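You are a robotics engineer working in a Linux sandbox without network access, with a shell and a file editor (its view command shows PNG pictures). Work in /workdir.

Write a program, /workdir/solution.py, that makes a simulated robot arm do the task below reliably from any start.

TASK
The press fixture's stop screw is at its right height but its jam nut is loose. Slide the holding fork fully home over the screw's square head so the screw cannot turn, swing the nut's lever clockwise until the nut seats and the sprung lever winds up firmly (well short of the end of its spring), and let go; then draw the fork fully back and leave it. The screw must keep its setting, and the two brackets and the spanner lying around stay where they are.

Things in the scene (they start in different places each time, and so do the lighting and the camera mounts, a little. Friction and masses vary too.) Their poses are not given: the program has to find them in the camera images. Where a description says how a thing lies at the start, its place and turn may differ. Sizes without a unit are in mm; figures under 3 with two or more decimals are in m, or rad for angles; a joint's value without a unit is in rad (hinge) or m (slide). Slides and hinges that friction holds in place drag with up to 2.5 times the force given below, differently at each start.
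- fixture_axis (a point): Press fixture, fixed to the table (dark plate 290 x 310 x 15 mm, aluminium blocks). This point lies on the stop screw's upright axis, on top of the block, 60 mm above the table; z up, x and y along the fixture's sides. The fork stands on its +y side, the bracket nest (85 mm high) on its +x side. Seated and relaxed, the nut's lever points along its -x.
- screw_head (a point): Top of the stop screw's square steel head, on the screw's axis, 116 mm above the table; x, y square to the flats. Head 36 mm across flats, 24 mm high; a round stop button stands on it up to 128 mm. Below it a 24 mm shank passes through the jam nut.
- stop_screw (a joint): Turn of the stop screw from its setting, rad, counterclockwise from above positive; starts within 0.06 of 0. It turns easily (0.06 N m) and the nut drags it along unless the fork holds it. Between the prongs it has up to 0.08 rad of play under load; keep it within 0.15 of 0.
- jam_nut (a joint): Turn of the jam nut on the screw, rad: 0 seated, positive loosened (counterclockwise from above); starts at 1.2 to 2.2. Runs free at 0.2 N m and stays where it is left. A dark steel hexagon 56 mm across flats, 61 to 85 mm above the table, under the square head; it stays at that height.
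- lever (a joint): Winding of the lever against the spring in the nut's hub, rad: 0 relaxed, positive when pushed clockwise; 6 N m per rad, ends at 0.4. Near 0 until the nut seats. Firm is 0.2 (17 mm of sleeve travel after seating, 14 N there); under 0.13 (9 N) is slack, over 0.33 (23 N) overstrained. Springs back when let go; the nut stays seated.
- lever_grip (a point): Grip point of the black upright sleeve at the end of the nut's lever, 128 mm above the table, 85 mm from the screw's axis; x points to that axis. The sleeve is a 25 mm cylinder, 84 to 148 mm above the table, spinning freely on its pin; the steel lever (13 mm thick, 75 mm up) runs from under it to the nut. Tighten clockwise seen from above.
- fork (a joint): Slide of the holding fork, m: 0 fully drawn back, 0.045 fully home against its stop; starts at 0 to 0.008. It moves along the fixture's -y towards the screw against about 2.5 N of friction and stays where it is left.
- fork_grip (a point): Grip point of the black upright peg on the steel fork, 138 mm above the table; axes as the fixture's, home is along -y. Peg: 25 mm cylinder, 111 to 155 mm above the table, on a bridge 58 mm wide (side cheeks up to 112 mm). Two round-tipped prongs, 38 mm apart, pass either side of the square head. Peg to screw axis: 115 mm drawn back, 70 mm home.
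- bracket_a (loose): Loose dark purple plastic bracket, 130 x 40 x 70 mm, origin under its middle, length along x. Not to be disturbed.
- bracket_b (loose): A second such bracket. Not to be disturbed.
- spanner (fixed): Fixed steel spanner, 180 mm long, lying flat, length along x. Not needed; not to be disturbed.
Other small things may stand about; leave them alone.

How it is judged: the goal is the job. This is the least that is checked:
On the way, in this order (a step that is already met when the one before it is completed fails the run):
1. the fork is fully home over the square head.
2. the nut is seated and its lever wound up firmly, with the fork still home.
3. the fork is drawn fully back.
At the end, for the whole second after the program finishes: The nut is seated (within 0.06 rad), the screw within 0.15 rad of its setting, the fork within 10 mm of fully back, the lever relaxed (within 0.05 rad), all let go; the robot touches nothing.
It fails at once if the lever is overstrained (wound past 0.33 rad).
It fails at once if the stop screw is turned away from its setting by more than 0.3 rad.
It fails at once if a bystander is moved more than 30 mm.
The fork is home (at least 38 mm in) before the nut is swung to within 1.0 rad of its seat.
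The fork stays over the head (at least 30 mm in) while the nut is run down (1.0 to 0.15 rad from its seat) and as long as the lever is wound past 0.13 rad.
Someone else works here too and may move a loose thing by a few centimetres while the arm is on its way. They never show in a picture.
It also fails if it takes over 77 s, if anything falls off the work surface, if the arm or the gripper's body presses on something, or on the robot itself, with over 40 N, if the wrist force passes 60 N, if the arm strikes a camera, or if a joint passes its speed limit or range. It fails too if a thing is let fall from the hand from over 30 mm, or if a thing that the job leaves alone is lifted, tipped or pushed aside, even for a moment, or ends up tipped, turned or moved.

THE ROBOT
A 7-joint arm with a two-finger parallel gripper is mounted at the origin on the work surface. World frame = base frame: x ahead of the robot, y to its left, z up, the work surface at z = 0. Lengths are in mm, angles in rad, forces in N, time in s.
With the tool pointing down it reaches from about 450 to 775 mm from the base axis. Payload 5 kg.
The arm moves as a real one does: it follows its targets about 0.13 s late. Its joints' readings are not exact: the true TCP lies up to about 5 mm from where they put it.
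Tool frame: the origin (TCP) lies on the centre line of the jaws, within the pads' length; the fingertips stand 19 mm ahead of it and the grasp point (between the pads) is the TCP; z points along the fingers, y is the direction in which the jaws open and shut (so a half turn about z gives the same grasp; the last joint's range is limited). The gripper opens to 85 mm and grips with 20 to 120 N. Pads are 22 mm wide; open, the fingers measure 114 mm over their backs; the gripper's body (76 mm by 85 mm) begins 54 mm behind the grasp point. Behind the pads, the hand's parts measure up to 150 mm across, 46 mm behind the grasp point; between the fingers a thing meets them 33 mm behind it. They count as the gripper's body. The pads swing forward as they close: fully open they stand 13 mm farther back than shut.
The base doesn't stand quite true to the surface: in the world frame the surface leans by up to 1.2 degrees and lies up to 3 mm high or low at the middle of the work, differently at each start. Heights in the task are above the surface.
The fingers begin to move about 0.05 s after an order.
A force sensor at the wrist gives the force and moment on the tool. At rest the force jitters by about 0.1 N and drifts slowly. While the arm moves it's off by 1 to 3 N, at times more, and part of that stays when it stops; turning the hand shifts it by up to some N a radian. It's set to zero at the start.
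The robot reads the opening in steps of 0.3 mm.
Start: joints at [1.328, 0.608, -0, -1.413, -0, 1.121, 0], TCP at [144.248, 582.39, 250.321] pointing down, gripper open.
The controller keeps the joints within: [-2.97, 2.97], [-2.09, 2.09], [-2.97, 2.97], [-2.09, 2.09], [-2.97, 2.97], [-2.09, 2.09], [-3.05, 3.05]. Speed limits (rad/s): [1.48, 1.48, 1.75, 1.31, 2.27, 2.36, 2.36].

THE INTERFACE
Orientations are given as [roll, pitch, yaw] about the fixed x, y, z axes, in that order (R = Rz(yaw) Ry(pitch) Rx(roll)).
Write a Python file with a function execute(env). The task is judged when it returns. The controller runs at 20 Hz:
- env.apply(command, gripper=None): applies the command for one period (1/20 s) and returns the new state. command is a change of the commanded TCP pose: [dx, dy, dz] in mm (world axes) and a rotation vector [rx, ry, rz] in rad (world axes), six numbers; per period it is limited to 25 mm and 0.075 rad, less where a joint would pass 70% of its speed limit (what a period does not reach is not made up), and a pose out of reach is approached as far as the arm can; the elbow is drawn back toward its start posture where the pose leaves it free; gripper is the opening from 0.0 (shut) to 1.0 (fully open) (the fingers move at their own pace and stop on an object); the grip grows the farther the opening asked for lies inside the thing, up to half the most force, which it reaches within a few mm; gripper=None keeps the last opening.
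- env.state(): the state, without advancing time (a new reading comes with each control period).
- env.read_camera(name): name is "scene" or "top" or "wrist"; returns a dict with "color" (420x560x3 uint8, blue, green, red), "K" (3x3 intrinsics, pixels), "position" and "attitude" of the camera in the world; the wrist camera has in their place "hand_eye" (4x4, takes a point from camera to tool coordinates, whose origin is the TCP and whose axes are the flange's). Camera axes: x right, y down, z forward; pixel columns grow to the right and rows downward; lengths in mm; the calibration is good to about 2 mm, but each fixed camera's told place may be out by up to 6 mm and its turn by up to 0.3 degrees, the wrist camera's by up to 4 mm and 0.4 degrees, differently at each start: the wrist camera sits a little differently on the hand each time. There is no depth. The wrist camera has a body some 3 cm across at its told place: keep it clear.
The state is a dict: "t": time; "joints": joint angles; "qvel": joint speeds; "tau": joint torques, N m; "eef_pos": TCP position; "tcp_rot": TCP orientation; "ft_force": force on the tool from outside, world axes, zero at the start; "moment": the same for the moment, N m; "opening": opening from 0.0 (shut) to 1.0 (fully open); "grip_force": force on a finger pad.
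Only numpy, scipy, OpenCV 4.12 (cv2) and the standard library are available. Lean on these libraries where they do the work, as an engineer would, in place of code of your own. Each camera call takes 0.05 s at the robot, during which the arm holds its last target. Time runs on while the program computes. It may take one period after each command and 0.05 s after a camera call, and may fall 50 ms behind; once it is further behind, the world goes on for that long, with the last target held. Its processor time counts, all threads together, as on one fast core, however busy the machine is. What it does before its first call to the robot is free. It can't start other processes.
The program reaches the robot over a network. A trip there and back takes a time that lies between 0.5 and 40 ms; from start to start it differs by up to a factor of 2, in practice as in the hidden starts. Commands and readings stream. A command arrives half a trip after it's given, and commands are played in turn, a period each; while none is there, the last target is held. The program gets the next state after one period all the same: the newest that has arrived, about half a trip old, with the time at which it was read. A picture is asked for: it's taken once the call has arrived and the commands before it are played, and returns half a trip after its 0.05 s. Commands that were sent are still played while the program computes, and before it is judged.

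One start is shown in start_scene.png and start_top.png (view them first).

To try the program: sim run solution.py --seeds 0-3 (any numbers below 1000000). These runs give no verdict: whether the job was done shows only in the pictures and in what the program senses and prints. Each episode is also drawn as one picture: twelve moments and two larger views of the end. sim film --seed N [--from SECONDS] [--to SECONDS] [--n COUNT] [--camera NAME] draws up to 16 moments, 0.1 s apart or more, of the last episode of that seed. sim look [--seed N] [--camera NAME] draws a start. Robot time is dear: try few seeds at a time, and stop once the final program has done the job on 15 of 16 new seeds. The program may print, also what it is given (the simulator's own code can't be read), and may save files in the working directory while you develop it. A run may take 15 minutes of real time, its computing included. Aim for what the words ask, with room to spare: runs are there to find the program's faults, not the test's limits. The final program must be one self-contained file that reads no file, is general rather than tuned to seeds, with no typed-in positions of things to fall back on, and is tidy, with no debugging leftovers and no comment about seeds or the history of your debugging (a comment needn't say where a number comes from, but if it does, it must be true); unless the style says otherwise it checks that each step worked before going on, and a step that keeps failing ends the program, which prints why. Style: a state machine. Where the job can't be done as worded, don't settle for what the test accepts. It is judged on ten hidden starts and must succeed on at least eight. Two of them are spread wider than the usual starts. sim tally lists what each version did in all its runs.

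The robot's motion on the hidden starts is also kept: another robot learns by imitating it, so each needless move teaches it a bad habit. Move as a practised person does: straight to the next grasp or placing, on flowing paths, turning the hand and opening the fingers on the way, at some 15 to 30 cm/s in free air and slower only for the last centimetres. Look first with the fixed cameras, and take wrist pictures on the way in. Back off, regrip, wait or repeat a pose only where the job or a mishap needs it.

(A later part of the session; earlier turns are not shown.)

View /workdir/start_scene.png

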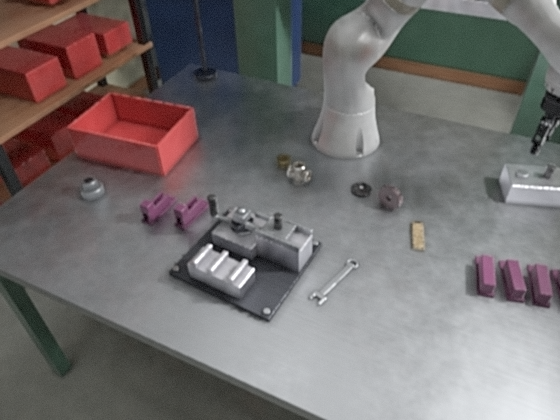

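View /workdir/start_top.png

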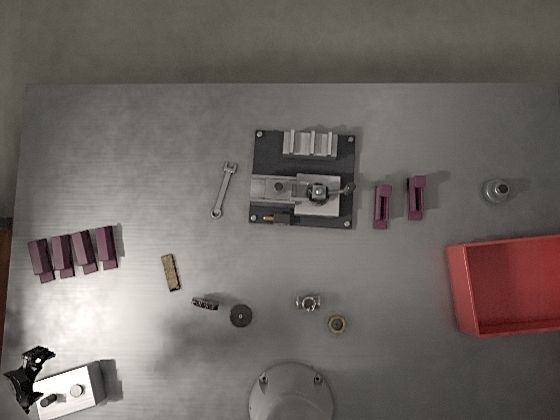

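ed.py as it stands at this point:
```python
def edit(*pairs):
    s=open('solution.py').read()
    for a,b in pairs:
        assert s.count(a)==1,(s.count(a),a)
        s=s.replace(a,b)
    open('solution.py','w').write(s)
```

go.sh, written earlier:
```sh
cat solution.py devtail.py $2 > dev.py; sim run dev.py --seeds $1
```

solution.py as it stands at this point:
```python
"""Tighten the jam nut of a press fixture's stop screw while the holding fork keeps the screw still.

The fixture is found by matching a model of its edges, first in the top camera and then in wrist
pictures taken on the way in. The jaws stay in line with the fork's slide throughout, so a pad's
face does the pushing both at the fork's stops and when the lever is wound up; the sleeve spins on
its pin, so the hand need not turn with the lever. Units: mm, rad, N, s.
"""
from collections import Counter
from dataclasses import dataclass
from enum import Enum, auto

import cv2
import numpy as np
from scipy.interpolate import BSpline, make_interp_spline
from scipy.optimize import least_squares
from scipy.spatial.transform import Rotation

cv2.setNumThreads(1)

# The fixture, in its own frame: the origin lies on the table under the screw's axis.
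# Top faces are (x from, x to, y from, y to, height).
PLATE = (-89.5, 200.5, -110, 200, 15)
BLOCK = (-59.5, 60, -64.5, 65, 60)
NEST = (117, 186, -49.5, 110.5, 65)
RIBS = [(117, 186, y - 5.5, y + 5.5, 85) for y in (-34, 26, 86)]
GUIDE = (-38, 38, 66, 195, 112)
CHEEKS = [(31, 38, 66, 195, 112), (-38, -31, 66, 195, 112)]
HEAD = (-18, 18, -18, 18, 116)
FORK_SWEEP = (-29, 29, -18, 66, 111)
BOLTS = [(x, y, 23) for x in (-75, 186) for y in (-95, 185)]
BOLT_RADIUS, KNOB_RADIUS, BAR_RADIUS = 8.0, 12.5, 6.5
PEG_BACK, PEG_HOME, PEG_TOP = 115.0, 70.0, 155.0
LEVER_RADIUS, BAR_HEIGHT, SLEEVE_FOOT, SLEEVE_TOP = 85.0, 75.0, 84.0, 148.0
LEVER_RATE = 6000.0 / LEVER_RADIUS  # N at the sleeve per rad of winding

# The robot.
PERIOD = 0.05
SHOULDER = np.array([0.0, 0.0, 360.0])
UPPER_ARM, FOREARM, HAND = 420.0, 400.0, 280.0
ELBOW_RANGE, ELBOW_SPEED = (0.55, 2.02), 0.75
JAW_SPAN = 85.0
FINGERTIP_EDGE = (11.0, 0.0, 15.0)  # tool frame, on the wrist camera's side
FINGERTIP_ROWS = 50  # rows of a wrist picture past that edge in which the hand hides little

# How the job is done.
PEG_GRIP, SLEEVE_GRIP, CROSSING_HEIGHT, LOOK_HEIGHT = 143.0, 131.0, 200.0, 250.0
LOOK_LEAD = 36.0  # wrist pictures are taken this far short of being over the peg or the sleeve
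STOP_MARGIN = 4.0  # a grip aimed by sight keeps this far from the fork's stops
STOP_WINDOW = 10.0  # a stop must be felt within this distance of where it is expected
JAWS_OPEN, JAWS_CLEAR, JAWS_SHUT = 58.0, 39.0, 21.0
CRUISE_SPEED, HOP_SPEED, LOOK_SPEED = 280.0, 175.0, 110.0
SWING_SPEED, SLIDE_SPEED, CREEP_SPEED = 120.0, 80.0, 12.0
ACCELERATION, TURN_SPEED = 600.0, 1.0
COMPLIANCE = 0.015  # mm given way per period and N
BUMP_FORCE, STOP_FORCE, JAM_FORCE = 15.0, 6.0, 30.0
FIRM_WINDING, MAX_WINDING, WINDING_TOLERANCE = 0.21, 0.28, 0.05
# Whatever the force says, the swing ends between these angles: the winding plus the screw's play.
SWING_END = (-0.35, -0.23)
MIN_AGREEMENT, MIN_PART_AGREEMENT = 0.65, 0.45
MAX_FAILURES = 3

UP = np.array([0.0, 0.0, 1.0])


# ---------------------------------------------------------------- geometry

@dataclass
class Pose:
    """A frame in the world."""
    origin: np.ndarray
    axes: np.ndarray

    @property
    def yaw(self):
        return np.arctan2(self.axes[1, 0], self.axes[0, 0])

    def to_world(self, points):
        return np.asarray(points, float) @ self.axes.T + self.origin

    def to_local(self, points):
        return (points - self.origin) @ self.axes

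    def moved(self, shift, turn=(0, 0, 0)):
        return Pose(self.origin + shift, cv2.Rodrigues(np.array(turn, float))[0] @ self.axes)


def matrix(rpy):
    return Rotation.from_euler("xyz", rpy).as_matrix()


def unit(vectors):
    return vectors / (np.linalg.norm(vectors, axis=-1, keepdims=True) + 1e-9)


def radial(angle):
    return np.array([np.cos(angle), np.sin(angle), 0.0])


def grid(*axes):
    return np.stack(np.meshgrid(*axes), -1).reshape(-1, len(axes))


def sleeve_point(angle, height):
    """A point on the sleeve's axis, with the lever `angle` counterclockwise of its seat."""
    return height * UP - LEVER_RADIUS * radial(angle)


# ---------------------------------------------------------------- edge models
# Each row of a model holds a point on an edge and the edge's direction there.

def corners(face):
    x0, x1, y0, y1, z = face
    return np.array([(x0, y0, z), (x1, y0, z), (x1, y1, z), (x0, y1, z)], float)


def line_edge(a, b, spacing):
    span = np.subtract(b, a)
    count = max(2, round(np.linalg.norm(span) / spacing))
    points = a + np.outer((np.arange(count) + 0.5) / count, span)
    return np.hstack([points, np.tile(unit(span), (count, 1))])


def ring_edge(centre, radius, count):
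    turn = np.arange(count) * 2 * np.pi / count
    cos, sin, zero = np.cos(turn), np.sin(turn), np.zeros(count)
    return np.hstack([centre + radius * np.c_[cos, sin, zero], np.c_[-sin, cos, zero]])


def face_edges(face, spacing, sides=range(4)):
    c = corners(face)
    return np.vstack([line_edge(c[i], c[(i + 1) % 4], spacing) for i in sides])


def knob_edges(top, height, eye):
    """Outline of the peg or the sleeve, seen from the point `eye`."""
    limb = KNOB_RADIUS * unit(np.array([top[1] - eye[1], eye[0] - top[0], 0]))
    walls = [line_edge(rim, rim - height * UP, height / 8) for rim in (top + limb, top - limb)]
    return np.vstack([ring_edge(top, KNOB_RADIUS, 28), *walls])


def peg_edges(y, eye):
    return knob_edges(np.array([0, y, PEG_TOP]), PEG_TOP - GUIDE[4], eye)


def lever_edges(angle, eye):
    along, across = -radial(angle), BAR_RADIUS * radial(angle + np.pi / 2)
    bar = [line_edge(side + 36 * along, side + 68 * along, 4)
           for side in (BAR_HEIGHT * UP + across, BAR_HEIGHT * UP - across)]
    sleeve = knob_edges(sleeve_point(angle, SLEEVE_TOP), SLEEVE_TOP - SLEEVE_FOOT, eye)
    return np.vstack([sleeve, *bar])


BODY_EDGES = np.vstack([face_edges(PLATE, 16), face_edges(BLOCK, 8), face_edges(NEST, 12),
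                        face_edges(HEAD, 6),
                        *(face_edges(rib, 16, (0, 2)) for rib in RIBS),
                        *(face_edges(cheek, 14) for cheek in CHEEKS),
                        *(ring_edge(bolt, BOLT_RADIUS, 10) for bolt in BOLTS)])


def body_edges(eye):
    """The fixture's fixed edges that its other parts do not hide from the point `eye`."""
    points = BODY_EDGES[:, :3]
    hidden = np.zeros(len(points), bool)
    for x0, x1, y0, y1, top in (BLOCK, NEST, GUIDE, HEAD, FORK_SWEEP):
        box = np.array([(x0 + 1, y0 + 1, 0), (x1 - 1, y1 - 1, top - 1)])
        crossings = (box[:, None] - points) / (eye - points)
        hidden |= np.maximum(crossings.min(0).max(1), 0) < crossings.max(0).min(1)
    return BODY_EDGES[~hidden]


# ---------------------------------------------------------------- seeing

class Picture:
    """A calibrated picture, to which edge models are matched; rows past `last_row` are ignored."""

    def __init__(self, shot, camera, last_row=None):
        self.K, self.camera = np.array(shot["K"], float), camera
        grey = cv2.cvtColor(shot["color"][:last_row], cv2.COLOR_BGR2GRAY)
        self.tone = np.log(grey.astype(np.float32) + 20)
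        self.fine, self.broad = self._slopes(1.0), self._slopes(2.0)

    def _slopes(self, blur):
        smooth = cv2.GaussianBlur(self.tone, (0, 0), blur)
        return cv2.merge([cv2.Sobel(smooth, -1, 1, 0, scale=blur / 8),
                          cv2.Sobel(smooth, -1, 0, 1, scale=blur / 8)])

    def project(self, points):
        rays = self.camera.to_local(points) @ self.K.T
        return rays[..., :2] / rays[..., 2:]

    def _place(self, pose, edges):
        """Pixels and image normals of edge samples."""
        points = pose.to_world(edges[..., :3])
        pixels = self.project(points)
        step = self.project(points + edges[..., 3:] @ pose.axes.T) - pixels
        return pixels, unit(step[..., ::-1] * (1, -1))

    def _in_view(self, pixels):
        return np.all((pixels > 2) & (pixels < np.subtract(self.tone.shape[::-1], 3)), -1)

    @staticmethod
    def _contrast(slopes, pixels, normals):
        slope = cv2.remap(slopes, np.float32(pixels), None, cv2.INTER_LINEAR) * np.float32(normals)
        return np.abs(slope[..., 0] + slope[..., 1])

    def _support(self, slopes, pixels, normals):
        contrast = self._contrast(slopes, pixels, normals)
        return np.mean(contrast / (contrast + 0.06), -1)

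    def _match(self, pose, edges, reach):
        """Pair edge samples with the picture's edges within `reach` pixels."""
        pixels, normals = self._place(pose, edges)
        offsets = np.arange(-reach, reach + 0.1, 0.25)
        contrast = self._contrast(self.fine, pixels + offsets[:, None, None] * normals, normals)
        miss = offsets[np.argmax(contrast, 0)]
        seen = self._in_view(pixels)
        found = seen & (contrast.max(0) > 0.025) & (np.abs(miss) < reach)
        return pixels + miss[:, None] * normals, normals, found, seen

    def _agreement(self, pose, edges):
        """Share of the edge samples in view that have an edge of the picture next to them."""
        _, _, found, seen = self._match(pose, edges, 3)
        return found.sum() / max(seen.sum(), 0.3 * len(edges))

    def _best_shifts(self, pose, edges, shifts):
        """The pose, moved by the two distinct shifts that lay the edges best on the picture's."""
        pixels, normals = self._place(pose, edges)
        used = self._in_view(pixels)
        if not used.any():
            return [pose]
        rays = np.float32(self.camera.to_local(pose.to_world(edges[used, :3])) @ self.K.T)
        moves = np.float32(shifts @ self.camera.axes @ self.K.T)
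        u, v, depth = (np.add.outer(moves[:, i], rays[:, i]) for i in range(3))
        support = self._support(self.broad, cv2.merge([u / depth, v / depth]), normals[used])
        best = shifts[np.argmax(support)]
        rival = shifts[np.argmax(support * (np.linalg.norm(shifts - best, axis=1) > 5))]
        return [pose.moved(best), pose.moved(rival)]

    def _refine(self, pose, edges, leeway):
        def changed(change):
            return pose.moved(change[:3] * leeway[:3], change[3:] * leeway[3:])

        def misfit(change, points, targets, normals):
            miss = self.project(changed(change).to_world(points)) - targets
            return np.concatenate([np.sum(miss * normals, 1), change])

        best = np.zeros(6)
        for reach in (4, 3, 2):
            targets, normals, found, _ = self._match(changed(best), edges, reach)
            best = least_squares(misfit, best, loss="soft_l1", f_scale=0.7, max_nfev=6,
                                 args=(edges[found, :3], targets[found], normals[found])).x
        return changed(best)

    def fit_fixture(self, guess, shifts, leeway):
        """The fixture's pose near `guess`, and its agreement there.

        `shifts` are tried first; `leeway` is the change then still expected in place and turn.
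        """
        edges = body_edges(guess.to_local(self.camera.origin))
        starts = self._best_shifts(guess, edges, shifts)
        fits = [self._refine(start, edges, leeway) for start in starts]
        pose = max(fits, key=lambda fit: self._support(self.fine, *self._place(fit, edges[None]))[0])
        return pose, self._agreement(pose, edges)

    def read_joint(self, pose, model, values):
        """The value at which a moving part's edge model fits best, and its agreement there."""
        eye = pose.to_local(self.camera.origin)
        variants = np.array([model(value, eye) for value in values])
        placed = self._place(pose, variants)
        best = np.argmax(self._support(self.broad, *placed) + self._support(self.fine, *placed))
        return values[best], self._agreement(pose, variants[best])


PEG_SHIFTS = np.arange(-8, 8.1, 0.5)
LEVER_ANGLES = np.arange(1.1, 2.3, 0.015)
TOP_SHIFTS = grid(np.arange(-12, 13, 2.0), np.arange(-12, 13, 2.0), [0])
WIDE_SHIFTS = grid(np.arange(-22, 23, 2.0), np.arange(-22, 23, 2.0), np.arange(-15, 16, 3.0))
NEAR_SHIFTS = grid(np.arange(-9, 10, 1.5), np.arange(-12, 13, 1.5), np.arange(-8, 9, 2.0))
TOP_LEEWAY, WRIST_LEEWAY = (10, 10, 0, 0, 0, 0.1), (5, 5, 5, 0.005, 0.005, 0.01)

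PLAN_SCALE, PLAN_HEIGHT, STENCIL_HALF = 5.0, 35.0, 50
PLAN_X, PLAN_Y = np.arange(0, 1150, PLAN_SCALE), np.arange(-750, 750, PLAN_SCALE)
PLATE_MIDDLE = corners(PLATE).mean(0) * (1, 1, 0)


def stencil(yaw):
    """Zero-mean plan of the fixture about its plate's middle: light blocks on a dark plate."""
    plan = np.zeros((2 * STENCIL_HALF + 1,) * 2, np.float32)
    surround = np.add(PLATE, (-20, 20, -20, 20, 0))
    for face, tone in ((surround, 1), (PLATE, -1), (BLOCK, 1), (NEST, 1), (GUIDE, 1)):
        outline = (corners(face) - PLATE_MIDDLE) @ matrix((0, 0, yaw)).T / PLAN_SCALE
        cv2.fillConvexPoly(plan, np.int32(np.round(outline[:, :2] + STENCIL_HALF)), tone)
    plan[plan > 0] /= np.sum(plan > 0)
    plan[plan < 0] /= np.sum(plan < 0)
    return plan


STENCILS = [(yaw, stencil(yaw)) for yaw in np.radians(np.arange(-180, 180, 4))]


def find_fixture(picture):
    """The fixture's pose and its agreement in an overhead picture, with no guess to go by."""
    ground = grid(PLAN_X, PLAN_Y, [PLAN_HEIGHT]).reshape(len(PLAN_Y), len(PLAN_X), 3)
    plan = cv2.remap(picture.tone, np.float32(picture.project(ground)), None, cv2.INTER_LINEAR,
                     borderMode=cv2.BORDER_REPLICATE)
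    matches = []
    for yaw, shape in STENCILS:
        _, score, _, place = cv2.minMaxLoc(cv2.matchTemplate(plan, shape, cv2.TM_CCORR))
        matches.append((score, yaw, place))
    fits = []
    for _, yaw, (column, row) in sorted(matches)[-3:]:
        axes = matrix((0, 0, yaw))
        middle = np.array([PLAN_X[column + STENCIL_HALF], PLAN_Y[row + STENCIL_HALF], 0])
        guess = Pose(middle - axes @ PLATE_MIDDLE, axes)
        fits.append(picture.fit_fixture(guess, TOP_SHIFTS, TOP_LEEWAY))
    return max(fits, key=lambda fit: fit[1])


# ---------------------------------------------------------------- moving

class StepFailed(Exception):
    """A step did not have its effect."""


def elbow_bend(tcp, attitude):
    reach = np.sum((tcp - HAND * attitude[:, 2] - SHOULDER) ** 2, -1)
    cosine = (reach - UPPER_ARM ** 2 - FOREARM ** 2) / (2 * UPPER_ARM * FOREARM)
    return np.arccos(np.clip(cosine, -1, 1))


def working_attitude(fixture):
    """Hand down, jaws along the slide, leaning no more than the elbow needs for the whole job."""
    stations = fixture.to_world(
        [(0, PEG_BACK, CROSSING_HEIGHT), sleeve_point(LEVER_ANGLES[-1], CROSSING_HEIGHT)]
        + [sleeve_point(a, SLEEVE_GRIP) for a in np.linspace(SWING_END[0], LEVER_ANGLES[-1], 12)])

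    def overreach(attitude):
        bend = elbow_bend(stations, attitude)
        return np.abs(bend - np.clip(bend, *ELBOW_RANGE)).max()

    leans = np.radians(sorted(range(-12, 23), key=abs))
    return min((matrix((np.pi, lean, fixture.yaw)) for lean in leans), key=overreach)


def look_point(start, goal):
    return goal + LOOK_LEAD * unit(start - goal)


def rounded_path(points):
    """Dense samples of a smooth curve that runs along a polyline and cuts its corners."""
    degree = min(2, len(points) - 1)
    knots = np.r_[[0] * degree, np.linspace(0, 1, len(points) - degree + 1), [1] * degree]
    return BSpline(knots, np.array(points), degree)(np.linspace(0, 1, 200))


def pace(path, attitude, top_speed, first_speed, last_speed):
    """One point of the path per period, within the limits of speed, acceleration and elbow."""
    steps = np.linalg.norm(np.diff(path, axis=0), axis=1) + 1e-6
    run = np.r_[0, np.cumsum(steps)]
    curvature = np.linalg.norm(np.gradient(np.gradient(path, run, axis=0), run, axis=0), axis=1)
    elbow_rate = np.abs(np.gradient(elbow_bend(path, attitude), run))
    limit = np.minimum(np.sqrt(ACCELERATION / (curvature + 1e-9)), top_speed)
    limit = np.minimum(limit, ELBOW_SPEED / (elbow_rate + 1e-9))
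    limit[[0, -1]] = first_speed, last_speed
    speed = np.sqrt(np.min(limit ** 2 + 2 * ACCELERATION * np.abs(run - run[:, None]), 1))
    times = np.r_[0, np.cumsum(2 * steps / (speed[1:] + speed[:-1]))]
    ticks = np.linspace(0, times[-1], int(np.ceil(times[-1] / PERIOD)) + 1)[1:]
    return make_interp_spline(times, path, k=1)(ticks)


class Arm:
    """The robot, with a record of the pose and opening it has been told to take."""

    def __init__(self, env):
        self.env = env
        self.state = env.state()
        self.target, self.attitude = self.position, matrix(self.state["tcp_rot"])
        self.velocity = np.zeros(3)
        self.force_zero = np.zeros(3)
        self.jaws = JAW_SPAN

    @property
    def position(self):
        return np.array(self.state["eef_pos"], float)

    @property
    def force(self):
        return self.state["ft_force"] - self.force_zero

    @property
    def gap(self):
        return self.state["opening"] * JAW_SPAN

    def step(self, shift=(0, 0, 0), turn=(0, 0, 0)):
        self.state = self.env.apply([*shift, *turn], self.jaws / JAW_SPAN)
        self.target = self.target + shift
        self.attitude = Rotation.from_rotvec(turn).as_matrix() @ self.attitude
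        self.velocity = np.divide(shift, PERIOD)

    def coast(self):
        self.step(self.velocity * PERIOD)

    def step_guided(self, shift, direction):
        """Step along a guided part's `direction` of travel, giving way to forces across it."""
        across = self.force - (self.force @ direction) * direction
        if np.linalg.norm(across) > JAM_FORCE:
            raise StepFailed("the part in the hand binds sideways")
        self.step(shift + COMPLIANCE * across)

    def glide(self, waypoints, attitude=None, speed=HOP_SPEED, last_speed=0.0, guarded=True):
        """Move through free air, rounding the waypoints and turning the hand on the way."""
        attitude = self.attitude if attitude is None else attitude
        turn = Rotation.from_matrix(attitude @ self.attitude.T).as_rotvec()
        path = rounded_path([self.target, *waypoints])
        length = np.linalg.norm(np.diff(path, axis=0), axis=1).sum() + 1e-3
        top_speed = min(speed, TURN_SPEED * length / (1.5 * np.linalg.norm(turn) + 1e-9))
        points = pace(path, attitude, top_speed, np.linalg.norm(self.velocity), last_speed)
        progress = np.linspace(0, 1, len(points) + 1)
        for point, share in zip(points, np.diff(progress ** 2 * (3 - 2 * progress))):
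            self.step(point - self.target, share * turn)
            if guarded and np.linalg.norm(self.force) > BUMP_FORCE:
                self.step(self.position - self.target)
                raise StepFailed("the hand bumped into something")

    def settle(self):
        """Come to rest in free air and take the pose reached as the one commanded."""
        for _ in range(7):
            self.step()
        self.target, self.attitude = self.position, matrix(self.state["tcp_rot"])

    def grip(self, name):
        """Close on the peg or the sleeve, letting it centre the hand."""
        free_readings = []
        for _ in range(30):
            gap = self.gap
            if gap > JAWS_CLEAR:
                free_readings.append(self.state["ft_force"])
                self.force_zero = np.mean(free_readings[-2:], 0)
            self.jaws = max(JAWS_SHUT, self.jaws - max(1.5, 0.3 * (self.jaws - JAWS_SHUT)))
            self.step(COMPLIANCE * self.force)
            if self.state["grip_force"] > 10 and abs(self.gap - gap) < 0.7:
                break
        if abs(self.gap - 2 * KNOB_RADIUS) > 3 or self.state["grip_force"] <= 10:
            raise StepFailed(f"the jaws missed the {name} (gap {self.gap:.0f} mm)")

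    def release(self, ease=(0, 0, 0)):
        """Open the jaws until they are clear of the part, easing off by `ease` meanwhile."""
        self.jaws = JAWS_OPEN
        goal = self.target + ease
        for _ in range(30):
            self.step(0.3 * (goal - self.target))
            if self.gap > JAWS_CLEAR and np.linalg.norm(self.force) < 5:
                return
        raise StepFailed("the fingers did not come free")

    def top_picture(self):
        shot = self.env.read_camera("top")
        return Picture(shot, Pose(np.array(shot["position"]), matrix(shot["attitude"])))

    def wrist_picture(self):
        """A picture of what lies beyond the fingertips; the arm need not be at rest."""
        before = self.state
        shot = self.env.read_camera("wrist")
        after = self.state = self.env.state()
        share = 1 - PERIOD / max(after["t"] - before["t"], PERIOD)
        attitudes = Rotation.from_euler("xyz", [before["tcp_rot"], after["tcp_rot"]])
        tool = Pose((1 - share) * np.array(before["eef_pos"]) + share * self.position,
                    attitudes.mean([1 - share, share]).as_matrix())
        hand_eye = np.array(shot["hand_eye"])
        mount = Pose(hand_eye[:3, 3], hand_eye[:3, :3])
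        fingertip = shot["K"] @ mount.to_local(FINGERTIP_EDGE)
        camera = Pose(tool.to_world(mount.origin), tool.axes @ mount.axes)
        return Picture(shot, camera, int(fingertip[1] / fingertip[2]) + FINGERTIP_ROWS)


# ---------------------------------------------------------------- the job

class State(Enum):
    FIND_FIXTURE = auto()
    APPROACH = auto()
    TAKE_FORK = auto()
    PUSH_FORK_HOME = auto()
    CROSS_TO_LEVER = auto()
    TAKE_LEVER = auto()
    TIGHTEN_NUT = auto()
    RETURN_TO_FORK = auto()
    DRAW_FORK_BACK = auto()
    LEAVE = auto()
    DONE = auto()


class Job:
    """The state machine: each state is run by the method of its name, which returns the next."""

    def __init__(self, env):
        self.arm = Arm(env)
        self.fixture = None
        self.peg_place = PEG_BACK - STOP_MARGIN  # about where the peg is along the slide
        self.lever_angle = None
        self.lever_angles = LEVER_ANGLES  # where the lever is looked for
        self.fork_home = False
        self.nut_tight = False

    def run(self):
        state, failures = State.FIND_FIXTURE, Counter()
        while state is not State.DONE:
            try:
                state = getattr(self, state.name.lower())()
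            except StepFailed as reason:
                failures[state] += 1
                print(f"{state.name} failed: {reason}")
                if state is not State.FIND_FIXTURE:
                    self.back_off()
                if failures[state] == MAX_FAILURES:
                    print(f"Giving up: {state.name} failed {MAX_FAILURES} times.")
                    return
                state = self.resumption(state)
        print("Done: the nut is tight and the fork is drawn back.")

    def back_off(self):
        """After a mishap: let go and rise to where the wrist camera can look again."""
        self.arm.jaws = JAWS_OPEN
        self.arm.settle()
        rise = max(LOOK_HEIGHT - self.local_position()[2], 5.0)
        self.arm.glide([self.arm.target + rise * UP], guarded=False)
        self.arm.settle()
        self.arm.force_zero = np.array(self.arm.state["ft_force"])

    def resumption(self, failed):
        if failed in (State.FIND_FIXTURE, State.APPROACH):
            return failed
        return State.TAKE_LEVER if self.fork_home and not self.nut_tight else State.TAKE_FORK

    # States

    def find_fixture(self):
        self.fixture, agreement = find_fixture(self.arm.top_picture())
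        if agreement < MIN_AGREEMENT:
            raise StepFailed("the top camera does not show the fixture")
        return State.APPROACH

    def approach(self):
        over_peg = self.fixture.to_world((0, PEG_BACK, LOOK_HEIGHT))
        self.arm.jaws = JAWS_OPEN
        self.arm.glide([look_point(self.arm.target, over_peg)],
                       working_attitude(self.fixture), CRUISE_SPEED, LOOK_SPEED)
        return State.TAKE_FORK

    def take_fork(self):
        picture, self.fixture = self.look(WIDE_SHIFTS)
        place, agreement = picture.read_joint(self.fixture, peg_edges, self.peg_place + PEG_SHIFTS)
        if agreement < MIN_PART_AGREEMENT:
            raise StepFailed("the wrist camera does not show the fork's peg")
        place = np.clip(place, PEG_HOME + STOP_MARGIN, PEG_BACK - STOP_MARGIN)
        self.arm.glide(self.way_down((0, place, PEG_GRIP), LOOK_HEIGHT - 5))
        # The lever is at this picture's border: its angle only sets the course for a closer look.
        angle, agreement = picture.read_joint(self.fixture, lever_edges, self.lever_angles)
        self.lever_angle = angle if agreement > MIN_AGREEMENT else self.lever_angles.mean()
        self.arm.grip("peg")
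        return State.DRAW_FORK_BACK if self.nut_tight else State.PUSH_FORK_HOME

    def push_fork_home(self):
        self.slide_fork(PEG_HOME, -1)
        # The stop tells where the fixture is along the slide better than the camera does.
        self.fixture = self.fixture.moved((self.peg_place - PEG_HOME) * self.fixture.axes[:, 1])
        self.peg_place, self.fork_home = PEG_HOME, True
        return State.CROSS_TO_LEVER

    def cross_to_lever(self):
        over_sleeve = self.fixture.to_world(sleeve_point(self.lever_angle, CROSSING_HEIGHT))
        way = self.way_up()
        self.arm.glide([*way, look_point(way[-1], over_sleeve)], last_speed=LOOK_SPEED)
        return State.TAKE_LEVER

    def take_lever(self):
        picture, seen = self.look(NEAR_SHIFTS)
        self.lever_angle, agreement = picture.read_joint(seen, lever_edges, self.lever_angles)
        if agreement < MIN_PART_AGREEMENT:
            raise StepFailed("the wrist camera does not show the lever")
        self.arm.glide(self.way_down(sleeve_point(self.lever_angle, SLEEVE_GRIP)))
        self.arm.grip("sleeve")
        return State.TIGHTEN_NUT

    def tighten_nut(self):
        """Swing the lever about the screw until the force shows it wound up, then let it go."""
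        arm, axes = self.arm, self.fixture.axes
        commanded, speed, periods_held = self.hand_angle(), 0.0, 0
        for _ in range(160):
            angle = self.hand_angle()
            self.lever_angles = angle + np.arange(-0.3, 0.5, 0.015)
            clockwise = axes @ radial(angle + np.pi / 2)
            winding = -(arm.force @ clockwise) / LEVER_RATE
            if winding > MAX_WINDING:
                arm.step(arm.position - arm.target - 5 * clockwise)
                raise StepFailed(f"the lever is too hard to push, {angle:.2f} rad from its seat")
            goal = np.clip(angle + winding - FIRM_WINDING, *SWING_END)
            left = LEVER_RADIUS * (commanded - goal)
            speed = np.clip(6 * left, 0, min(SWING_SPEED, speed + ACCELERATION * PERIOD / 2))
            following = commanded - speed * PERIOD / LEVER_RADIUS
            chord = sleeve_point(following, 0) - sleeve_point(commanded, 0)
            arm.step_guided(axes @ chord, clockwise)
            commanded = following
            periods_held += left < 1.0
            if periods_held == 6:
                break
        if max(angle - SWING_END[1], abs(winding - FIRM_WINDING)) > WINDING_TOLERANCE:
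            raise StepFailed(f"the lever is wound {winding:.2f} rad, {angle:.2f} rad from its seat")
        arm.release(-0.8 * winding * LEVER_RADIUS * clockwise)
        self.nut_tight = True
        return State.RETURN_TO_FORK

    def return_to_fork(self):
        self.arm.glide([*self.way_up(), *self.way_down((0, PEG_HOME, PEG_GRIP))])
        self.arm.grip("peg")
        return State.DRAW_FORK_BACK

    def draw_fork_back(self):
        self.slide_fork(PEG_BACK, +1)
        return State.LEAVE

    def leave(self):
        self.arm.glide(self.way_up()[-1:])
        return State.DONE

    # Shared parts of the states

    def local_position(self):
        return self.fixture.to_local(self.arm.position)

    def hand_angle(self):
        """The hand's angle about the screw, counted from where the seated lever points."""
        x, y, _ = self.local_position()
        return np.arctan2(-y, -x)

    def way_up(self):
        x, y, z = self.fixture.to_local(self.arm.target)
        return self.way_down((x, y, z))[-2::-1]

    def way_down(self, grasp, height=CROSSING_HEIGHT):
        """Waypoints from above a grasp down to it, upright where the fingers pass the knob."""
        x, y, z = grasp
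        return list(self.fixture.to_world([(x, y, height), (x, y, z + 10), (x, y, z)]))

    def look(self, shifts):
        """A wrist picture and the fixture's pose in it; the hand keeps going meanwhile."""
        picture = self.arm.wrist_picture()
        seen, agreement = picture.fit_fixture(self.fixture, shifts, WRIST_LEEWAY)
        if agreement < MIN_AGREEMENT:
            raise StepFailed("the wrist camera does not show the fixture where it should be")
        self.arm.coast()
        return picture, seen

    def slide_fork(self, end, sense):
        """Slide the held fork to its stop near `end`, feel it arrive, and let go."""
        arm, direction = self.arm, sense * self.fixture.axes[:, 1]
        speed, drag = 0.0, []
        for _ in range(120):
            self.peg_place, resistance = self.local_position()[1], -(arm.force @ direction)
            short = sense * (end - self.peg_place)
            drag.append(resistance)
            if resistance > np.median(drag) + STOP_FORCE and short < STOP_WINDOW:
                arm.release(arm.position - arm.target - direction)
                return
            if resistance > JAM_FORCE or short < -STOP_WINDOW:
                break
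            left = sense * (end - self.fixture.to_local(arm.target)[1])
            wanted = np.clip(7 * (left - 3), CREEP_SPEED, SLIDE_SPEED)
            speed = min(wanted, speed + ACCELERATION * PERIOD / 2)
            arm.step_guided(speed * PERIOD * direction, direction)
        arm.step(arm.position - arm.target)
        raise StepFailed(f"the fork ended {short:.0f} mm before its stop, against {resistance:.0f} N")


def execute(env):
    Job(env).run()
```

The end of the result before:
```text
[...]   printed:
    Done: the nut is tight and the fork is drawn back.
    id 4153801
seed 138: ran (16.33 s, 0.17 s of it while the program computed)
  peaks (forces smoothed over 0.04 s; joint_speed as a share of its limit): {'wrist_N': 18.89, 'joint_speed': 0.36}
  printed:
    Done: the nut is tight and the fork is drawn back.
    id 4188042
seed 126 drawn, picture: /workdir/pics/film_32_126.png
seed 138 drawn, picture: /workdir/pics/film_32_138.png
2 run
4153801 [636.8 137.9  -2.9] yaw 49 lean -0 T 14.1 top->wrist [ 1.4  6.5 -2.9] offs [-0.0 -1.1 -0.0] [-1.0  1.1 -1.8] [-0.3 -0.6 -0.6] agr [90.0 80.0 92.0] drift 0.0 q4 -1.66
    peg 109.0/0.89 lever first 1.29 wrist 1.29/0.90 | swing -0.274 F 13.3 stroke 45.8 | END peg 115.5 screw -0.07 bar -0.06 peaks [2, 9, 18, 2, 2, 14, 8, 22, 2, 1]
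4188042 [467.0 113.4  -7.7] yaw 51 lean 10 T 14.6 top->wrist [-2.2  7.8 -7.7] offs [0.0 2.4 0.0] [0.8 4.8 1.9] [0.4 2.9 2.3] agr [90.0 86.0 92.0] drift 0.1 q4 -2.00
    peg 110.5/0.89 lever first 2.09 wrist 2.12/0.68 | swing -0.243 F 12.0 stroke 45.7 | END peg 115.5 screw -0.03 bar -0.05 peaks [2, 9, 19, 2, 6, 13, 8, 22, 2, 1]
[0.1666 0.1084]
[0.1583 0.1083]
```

```bash
cd /workdir; export OMP_NUM_THREADS=1; python3 - <<'E'
from ed import edit
edit(
("= 0.21, 0.28, 0.05","= 0.225, 0.29, 0.055"),
("SWING_END = (-0.35, -0.23)","SWING_END = (-0.35, -0.25)"),
("grid(np.arange(-22, 23, 2.0), np.arange(-22, 23, 2.0), np.arange(-15, 16, 3.0))","grid(np.arange(-18, 19, 2.0), np.arange(-18, 19, 2.0), np.arange(-12, 13, 3.0))"),
("self._support(self.fine, *self._place(fit, edges[None]))[0])","self._support(self.fine, *self._place(fit, edges[None])))"),
('f"the fork ended {short:.0f} mm before its stop, against {resistance:.0f} N"','f"the fork ended {short:.0f} mm before its stop, at {resistance:.0f} N"'),
)
E
python3 mc.py 3942424 4188042 4153801 | cut -c1-90 && md5sum solution.py && sh go.sh 2000-2007 > outA.txt; grep -v drawn, outA.txt | sed 's/peaks (.*): //' | grep -v printed; python3 ev.py $(awk '$1=="id"{print $2}' outA.txt)
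```

View /workdir/m.png

```text
3942424 err med 0.2 max 0.3 n>3 0 agr 0.92 part 0.80 spread 0.00 32ms | err med 0.1 max 0.
4188042 err med 0.3 max 0.5 n>3 0 agr 0.86 part 0.89 spread 0.00 33ms | err med 1.2 max 1.
4153801 err med 0.1 max 0.2 n>3 0 agr 0.88 part 0.89 spread 0.00 34ms | err med 2.2 max 4.
7f885c9fa93ca61c219152a9fa6b00be  solution.py
seed 2000: ran (16.13 s, 0.17 s of it while the program computed)
  {'wrist_N': 20.16, 'joint_speed': 0.33}
    Done: the nut is tight and the fork is drawn back.
    id 4250544
seed 2001: ran (16.77 s, 0.17 s of it while the program computed)
  {'wrist_N': 16.55, 'joint_speed': 0.36}
    Done: the nut is tight and the fork is drawn back.
    id 4161959
seed 2002: ran (16.77 s, 0.17 s of it while the program computed)
  {'wrist_N': 15.67, 'joint_speed': 0.47}
    Done: the nut is tight and the fork is drawn back.
    id 4337203
seed 2003: ran (16.73 s, 0.17 s of it while the program computed)
  {'wrist_N': 19.96, 'joint_speed': 0.42}
    Done: the nut is tight and the fork is drawn back.
    id 4094104
seed 2004: ran (16.88 s, 0.17 s of it while the program computed)
  {'wrist_N': 20.96, 'joint_speed': 0.42}
    Done: the nut is tight and the fork is drawn back.
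    id 4368378
seed 2005: ran (16.12 s, 0.17 s of it while the program computed)
  {'wrist_N': 20.13, 'joint_speed': 0.37}
    Done: the nut is tight and the fork is drawn back.
    id 4235488
seed 2006: ran (16.42 s, 0.17 s of it while the program computed)
  {'wrist_N': 16.89, 'joint_speed': 0.37}
    Done: the nut is tight and the fork is drawn back.
    id 4301642
seed 2007: ran (15.92 s, 0.12 s of it while the program computed)
  {'wrist_N': 17.32, 'joint_speed': 0.37}
    Done: the nut is tight and the fork is drawn back.
    id 4327501
8 run
4250544 [525.5  66.1   1.2] yaw 18 lean -0 T 14.4 top->wrist [0.6 1.7 1.2] offs [-0.0 -1.4 -0.0] [-0.9 -0.6 -0.5] [ 0.1 -1.3  0.3] agr [91.0 81.0 91.0] drift 0.1 q4 -1.99
    peg 108.0/0.95 lever first 1.82 wrist 1.85/0.83 | swing -0.282 F 14.2 stroke 45.8 | END peg 116.0 screw -0.08 bar -0.01 peaks [2, 10, 17, 2, 6, 15, 8, 23, 2, 1]
4161959 [651.4 -12.9  -3.2] yaw 18 lean -0 T 15.1 top->wrist [-1.6  0.4 -3.3] offs [-0.0  1.0 -0.0] [0.4 1.8 0.8] [-0.3  1.3 -0.1] agr [89.0 81.0 87.0] drift 0.0 q4 -1.71
    peg 106.0/0.89 lever first 1.61 wrist 1.61/0.85 | swing -0.265 F 14.0 stroke 45.8 | END peg 115.5 screw -0.07 bar -0.03 peaks [3, 8, 18, 2, 3, 14, 7, 19, 2, 2]
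4337203 [628.3  71.6  -1.8] yaw -13 lean -0 T 15.1 top->wrist [ 1.8 -3.0 -1.8] offs [ 0.0 -0.5 -0.1] [0.2 0.4 0.9] [-0.1 -0.3  1.0] agr [97.0 80.0 89.0] drift 0.1 q4 -1.67
    peg 113.0/1.00 lever first 1.86 wrist 1.88/0.97 | swing -0.294 F 14.0 stroke 45.6 | END peg 115.5 screw -0.04 bar -0.09 peaks [2, 5, 18, 2, 5, 15, 4, 14, 1, 1]
4094104 [618.2  65.8  -7.8] yaw 42 lean -0 T 15.0 top->wrist [ 1.9 -0.5 -7.8] offs [-0.0  0.1 -0.0] [-0.1  1.5  1.2] [ 0.2 -0.2  0.3] agr [92.0 86.0 93.0] drift 0.0 q4 -1.74
    peg 114.5/0.82 lever first 2.16 wrist 2.16/0.72 | swing -0.262 F 14.1 stroke 45.8 | END peg 116.0 screw -0.08 bar -0.10 peaks [2, 9, 22, 2, 4, 14, 8, 22, 2, 1]
4368378 [ 540.8 -163.7   -4.2] yaw 4 lean -0 T 15.2 top->wrist [ 3.1  1.7 -4.2] offs [0.0 0.3 0.1] [-0.6  1.7  2.2] [-0.3  0.3  1.4] agr [94.0 81.0 88.0] drift 0.1 q4 -1.95
    peg 111.0/0.93 lever first 1.70 wrist 1.70/0.88 | swing -0.279 F 14.1 stroke 45.8 | END peg 115.5 screw -0.05 bar -0.02 peaks [3, 8, 19, 2, 4, 14, 6, 24, 2, 1]
4235488 [614.3 -78.8  -2.7] yaw 24 lean -0 T 14.4 top->wrist [ 3.4 -4.8 -2.8] offs [ 0.0 -4.3  0.0] [-0.3 -4.2  1.0] [-0.6 -4.0  0.1] agr [93.0 81.0 86.0] drift 0.1 q4 -1.84
    peg 112.0/0.84 lever first 1.23 wrist 1.23/0.83 | swing -0.293 F 14.4 stroke 45.9 | END peg 115.5 screw -0.06 bar -0.08 peaks [2, 7, 23, 2, 3, 15, 7, 23, 1, 0]
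4301642 [631.8  61.2  -4.0] yaw 12 lean -0 T 14.7 top->wrist [-9.0  5.4 -4.0] offs [-0.1  1.3  0.1] [0.2 1.4 0.4] [-0.1  0.5  0.8] agr [92.0 80.0 93.0] drift 0.0 q4 -1.67
    peg 115.0/1.00 lever first 1.56 wrist 1.56/0.83 | swing -0.289 F 15.1 stroke 45.8 | END peg 116.0 screw -0.05 bar -0.14 peaks [2, 8, 19, 1, 4, 16, 5, 19, 2, 1]
4327501 [672.0  40.7  -2.7] yaw 20 lean -0 T 14.2 top->wrist [-1.0 -6.1 -2.7] offs [-0.6 -4.2  0.0] [-0.3 -2.8 -0.0] [-0.6 -4.2  0.5] agr [93.0 80.0 91.0] drift 0.0 q4 -1.64
    peg 109.5/0.91 lever first 1.69 wrist 1.52/0.88 | swing -0.294 F 14.7 stroke 45.7 | END peg 116.5 screw -0.08 bar -0.06 peaks [3, 6, 20, 2, 3, 15, 5, 14, 2, 1]
```

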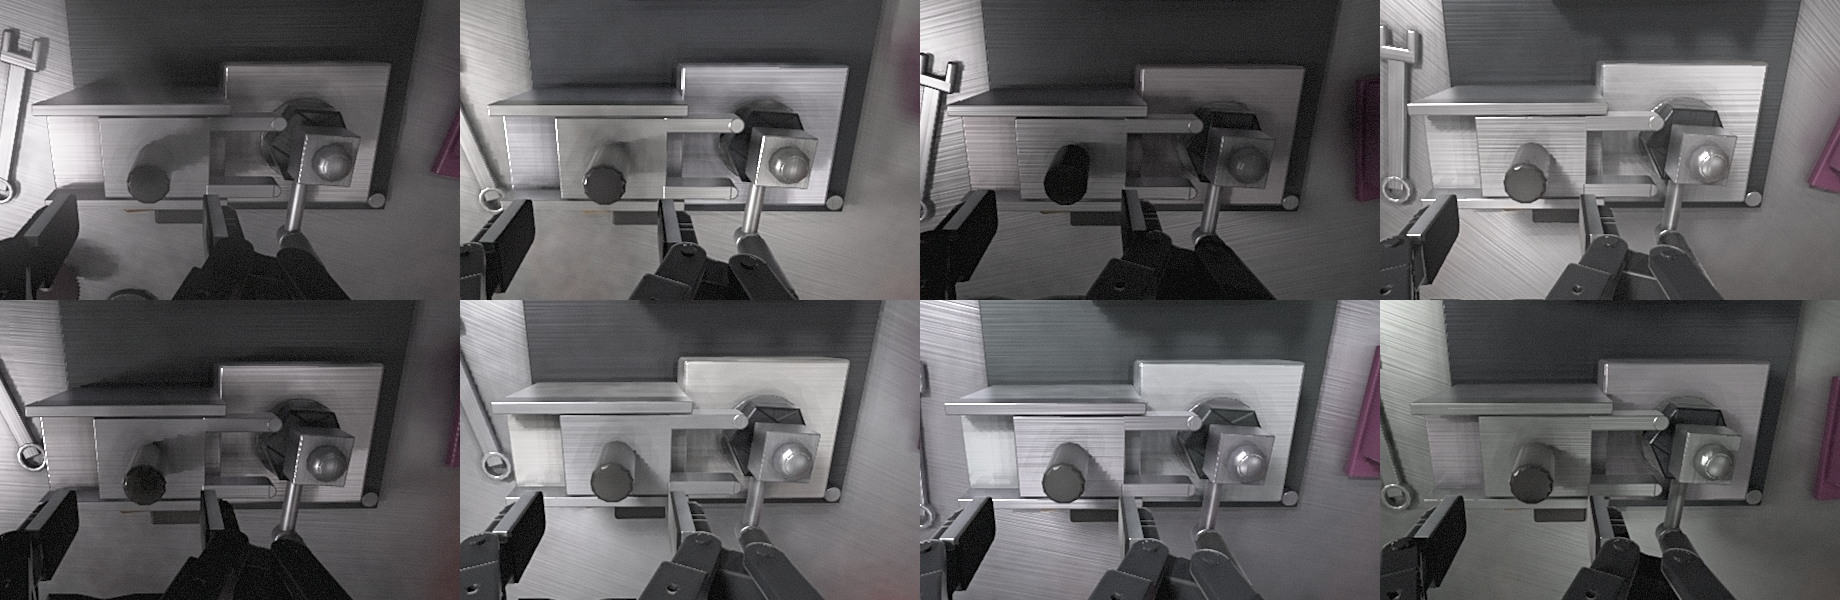

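```bash
cd /workdir; md5sum solution.py; sim run solution.py --seeds 2008-2015 > outB.txt; grep -v drawn, outB.txt | sed 's/peaks (.*): //' | grep -v printed; for s in $(seq 2008 2015); do sim look --seed $s --camera top | awk '{print $2}'; done > looks.txt
python3 - <<'E'
import cv2,numpy as np
F=[l.split()[-1] for l in open('outB.txt') if 'picture:' in l]; L=open('looks.txt').read().split(); r=[]
for f,l in zip(F,L):
    im=cv2.imread(f)[675:]; w=im[100:380,130:560]; e=im[100:380,750:1080]; s=cv2.resize(cv2.imread(l),(600,450))[100:380,150:480]
    r.append(np.hstack([s,e,w]))
cv2.imwrite('m.png',np.vstack([np.hstack(r[i:i+2]) for i in range(0,8,2)]))
E
sim tally
```

View /workdir/m.png

```text
7f885c9fa93ca61c219152a9fa6b00be  solution.py
seed 2008: ran (15.98 s, 0.12 s of it while the program computed)
  {'wrist_N': 18.69, 'joint_speed': 0.38}
    Done: the nut is tight and the fork is drawn back.
seed 2009: ran (15.7 s, 0.14 s of it while the program computed)
  {'wrist_N': 14.93, 'joint_speed': 0.35}
    Done: the nut is tight and the fork is drawn back.
seed 2010: ran (16.14 s, 0.13 s of it while the program computed)
  {'wrist_N': 17.47, 'joint_speed': 0.37}
    Done: the nut is tight and the fork is drawn back.
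seed 2011: ran (16.54 s, 0.08 s of it while the program computed)
  {'wrist_N': 21.21, 'joint_speed': 0.41}
    Done: the nut is tight and the fork is drawn back.
seed 2012: ran (16.45 s, 0.14 s of it while the program computed)
  {'wrist_N': 15.48, 'joint_speed': 0.39}
    Done: the nut is tight and the fork is drawn back.
seed 2013: ran (16.35 s, 0.14 s of it while the program computed)
  {'wrist_N': 16.4, 'joint_speed': 0.42}
    Done: the nut is tight and the fork is drawn back.
seed 2014: ran (16.49 s, 0.08 s of it while the program computed)
  {'wrist_N': 16.83, 'joint_speed': 0.44}
    Done: the nut is tight and the fork is drawn back.
seed 2015: ran (16.29 s, 0.13 s of it while the program computed)
  {'wrist_N': 16.57, 'joint_speed': 0.35}
    Done: the nut is tight and the fork is drawn back.
8 run
version 1, grab.py: 14 runs, on seeds 0-13; peak wrist force 0 N, highest fall 0 mm, largest shift of a thing to be left alone 0 mm
version 2, survey.py: 1 runs, on seeds 0; peak wrist force 2 N, highest fall 0 mm, largest shift of a thing to be left alone 0 mm
version 3, dev.py: 1 runs, on seeds 0; peak wrist force 20 N, highest fall 0 mm, largest shift of a thing to be left alone 0 mm
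version 4, dev.py: 4 runs, on seeds 1,11-13; peak wrist force 0 N, highest fall 0 mm, largest shift of a thing to be left alone 0 mm
version 5, dev.py: 4 runs, on seeds 1,11-13; peak wrist force 21 N, highest fall 0 mm, largest shift of a thing to be left alone 0 mm
version 6, dev.py: 5 runs, on seeds 5,8-9,11,13; peak wrist force 20 N, highest fall 0 mm, largest shift of a thing to be left alone 0 mm
version 7, dev.py: 1 runs, on seeds 102; peak wrist force 20 N, highest fall 0 mm, largest shift of a thing to be left alone 0 mm
version 8, dev.py: 2 runs, on seeds 126,138; peak wrist force 19 N, highest fall 0 mm, largest shift of a thing to be left alone 0 mm
version 9, dev.py: 8 runs, on seeds 2000-2007; peak wrist force 21 N, highest fall 0 mm, largest shift of a thing to be left alone 0 mm
version 10, solution.py as it stands: 8 runs, on seeds 2008-2015; peak wrist force 21 N, highest fall 0 mm, largest shift of a thing to be left alone 0 mm
```

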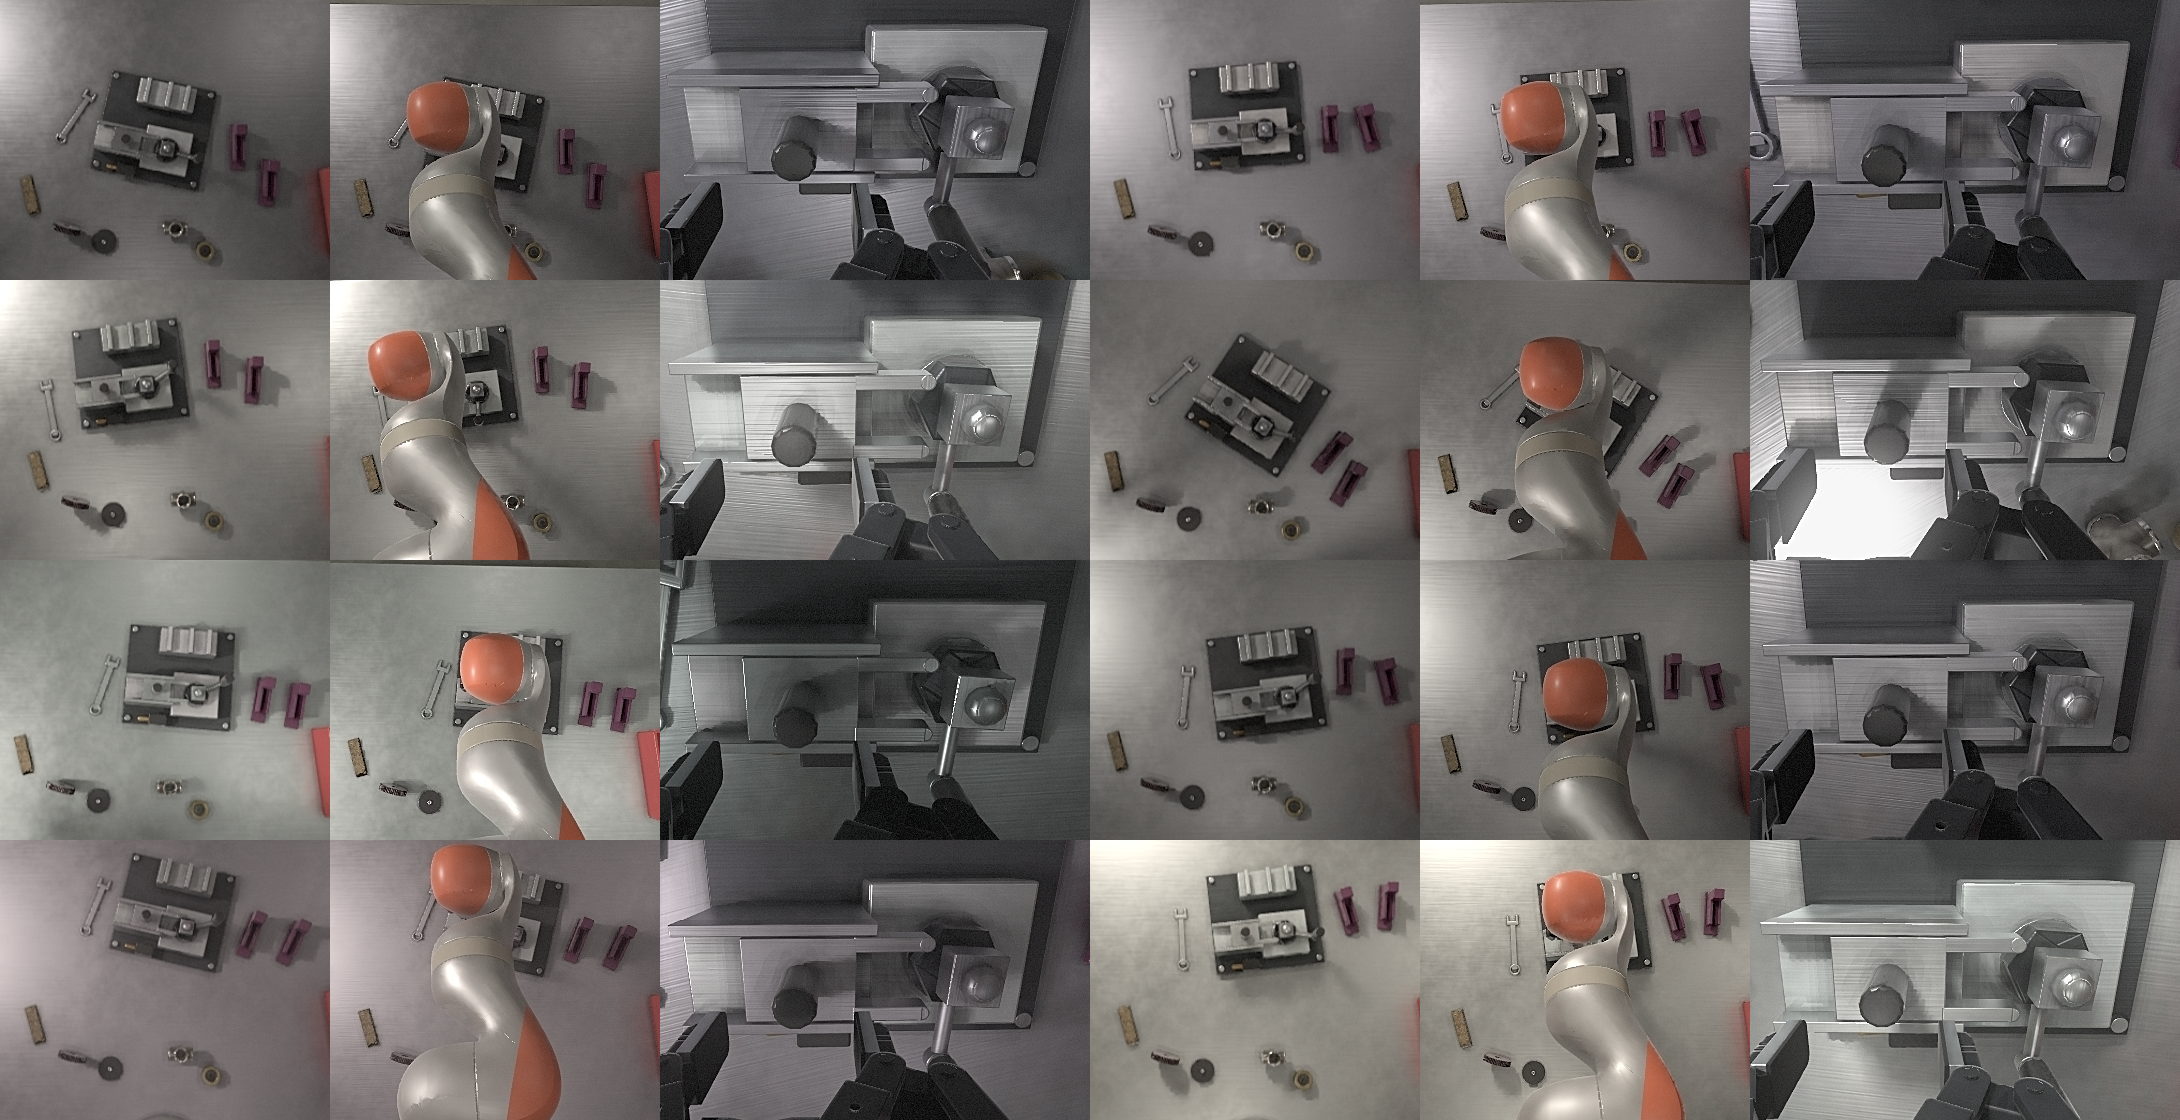

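```bash
cd /workdir; mkdir -p dev; mv grab.py util.py survey.py tri.py vis.py t[1-6].py devtail.py dev.py go.sh lg.py ed.py ev.py ov.py mc.py sab.py out*.txt looks.txt m.png data dev/; md5sum solution.py; grep -nE "seed|pickle|open\(|print\(" solution.py; ls
```

```text
7f885c9fa93ca61c219152a9fa6b00be  solution.py
511:                print(f"{state.name} failed: {reason}")
515:                    print(f"Giving up: {state.name} failed {MAX_FAILURES} times.")
518:        print("Done: the nut is tight and the fork is drawn back.")
dev
pics
solution.py
start_scene.png
start_top.png
```

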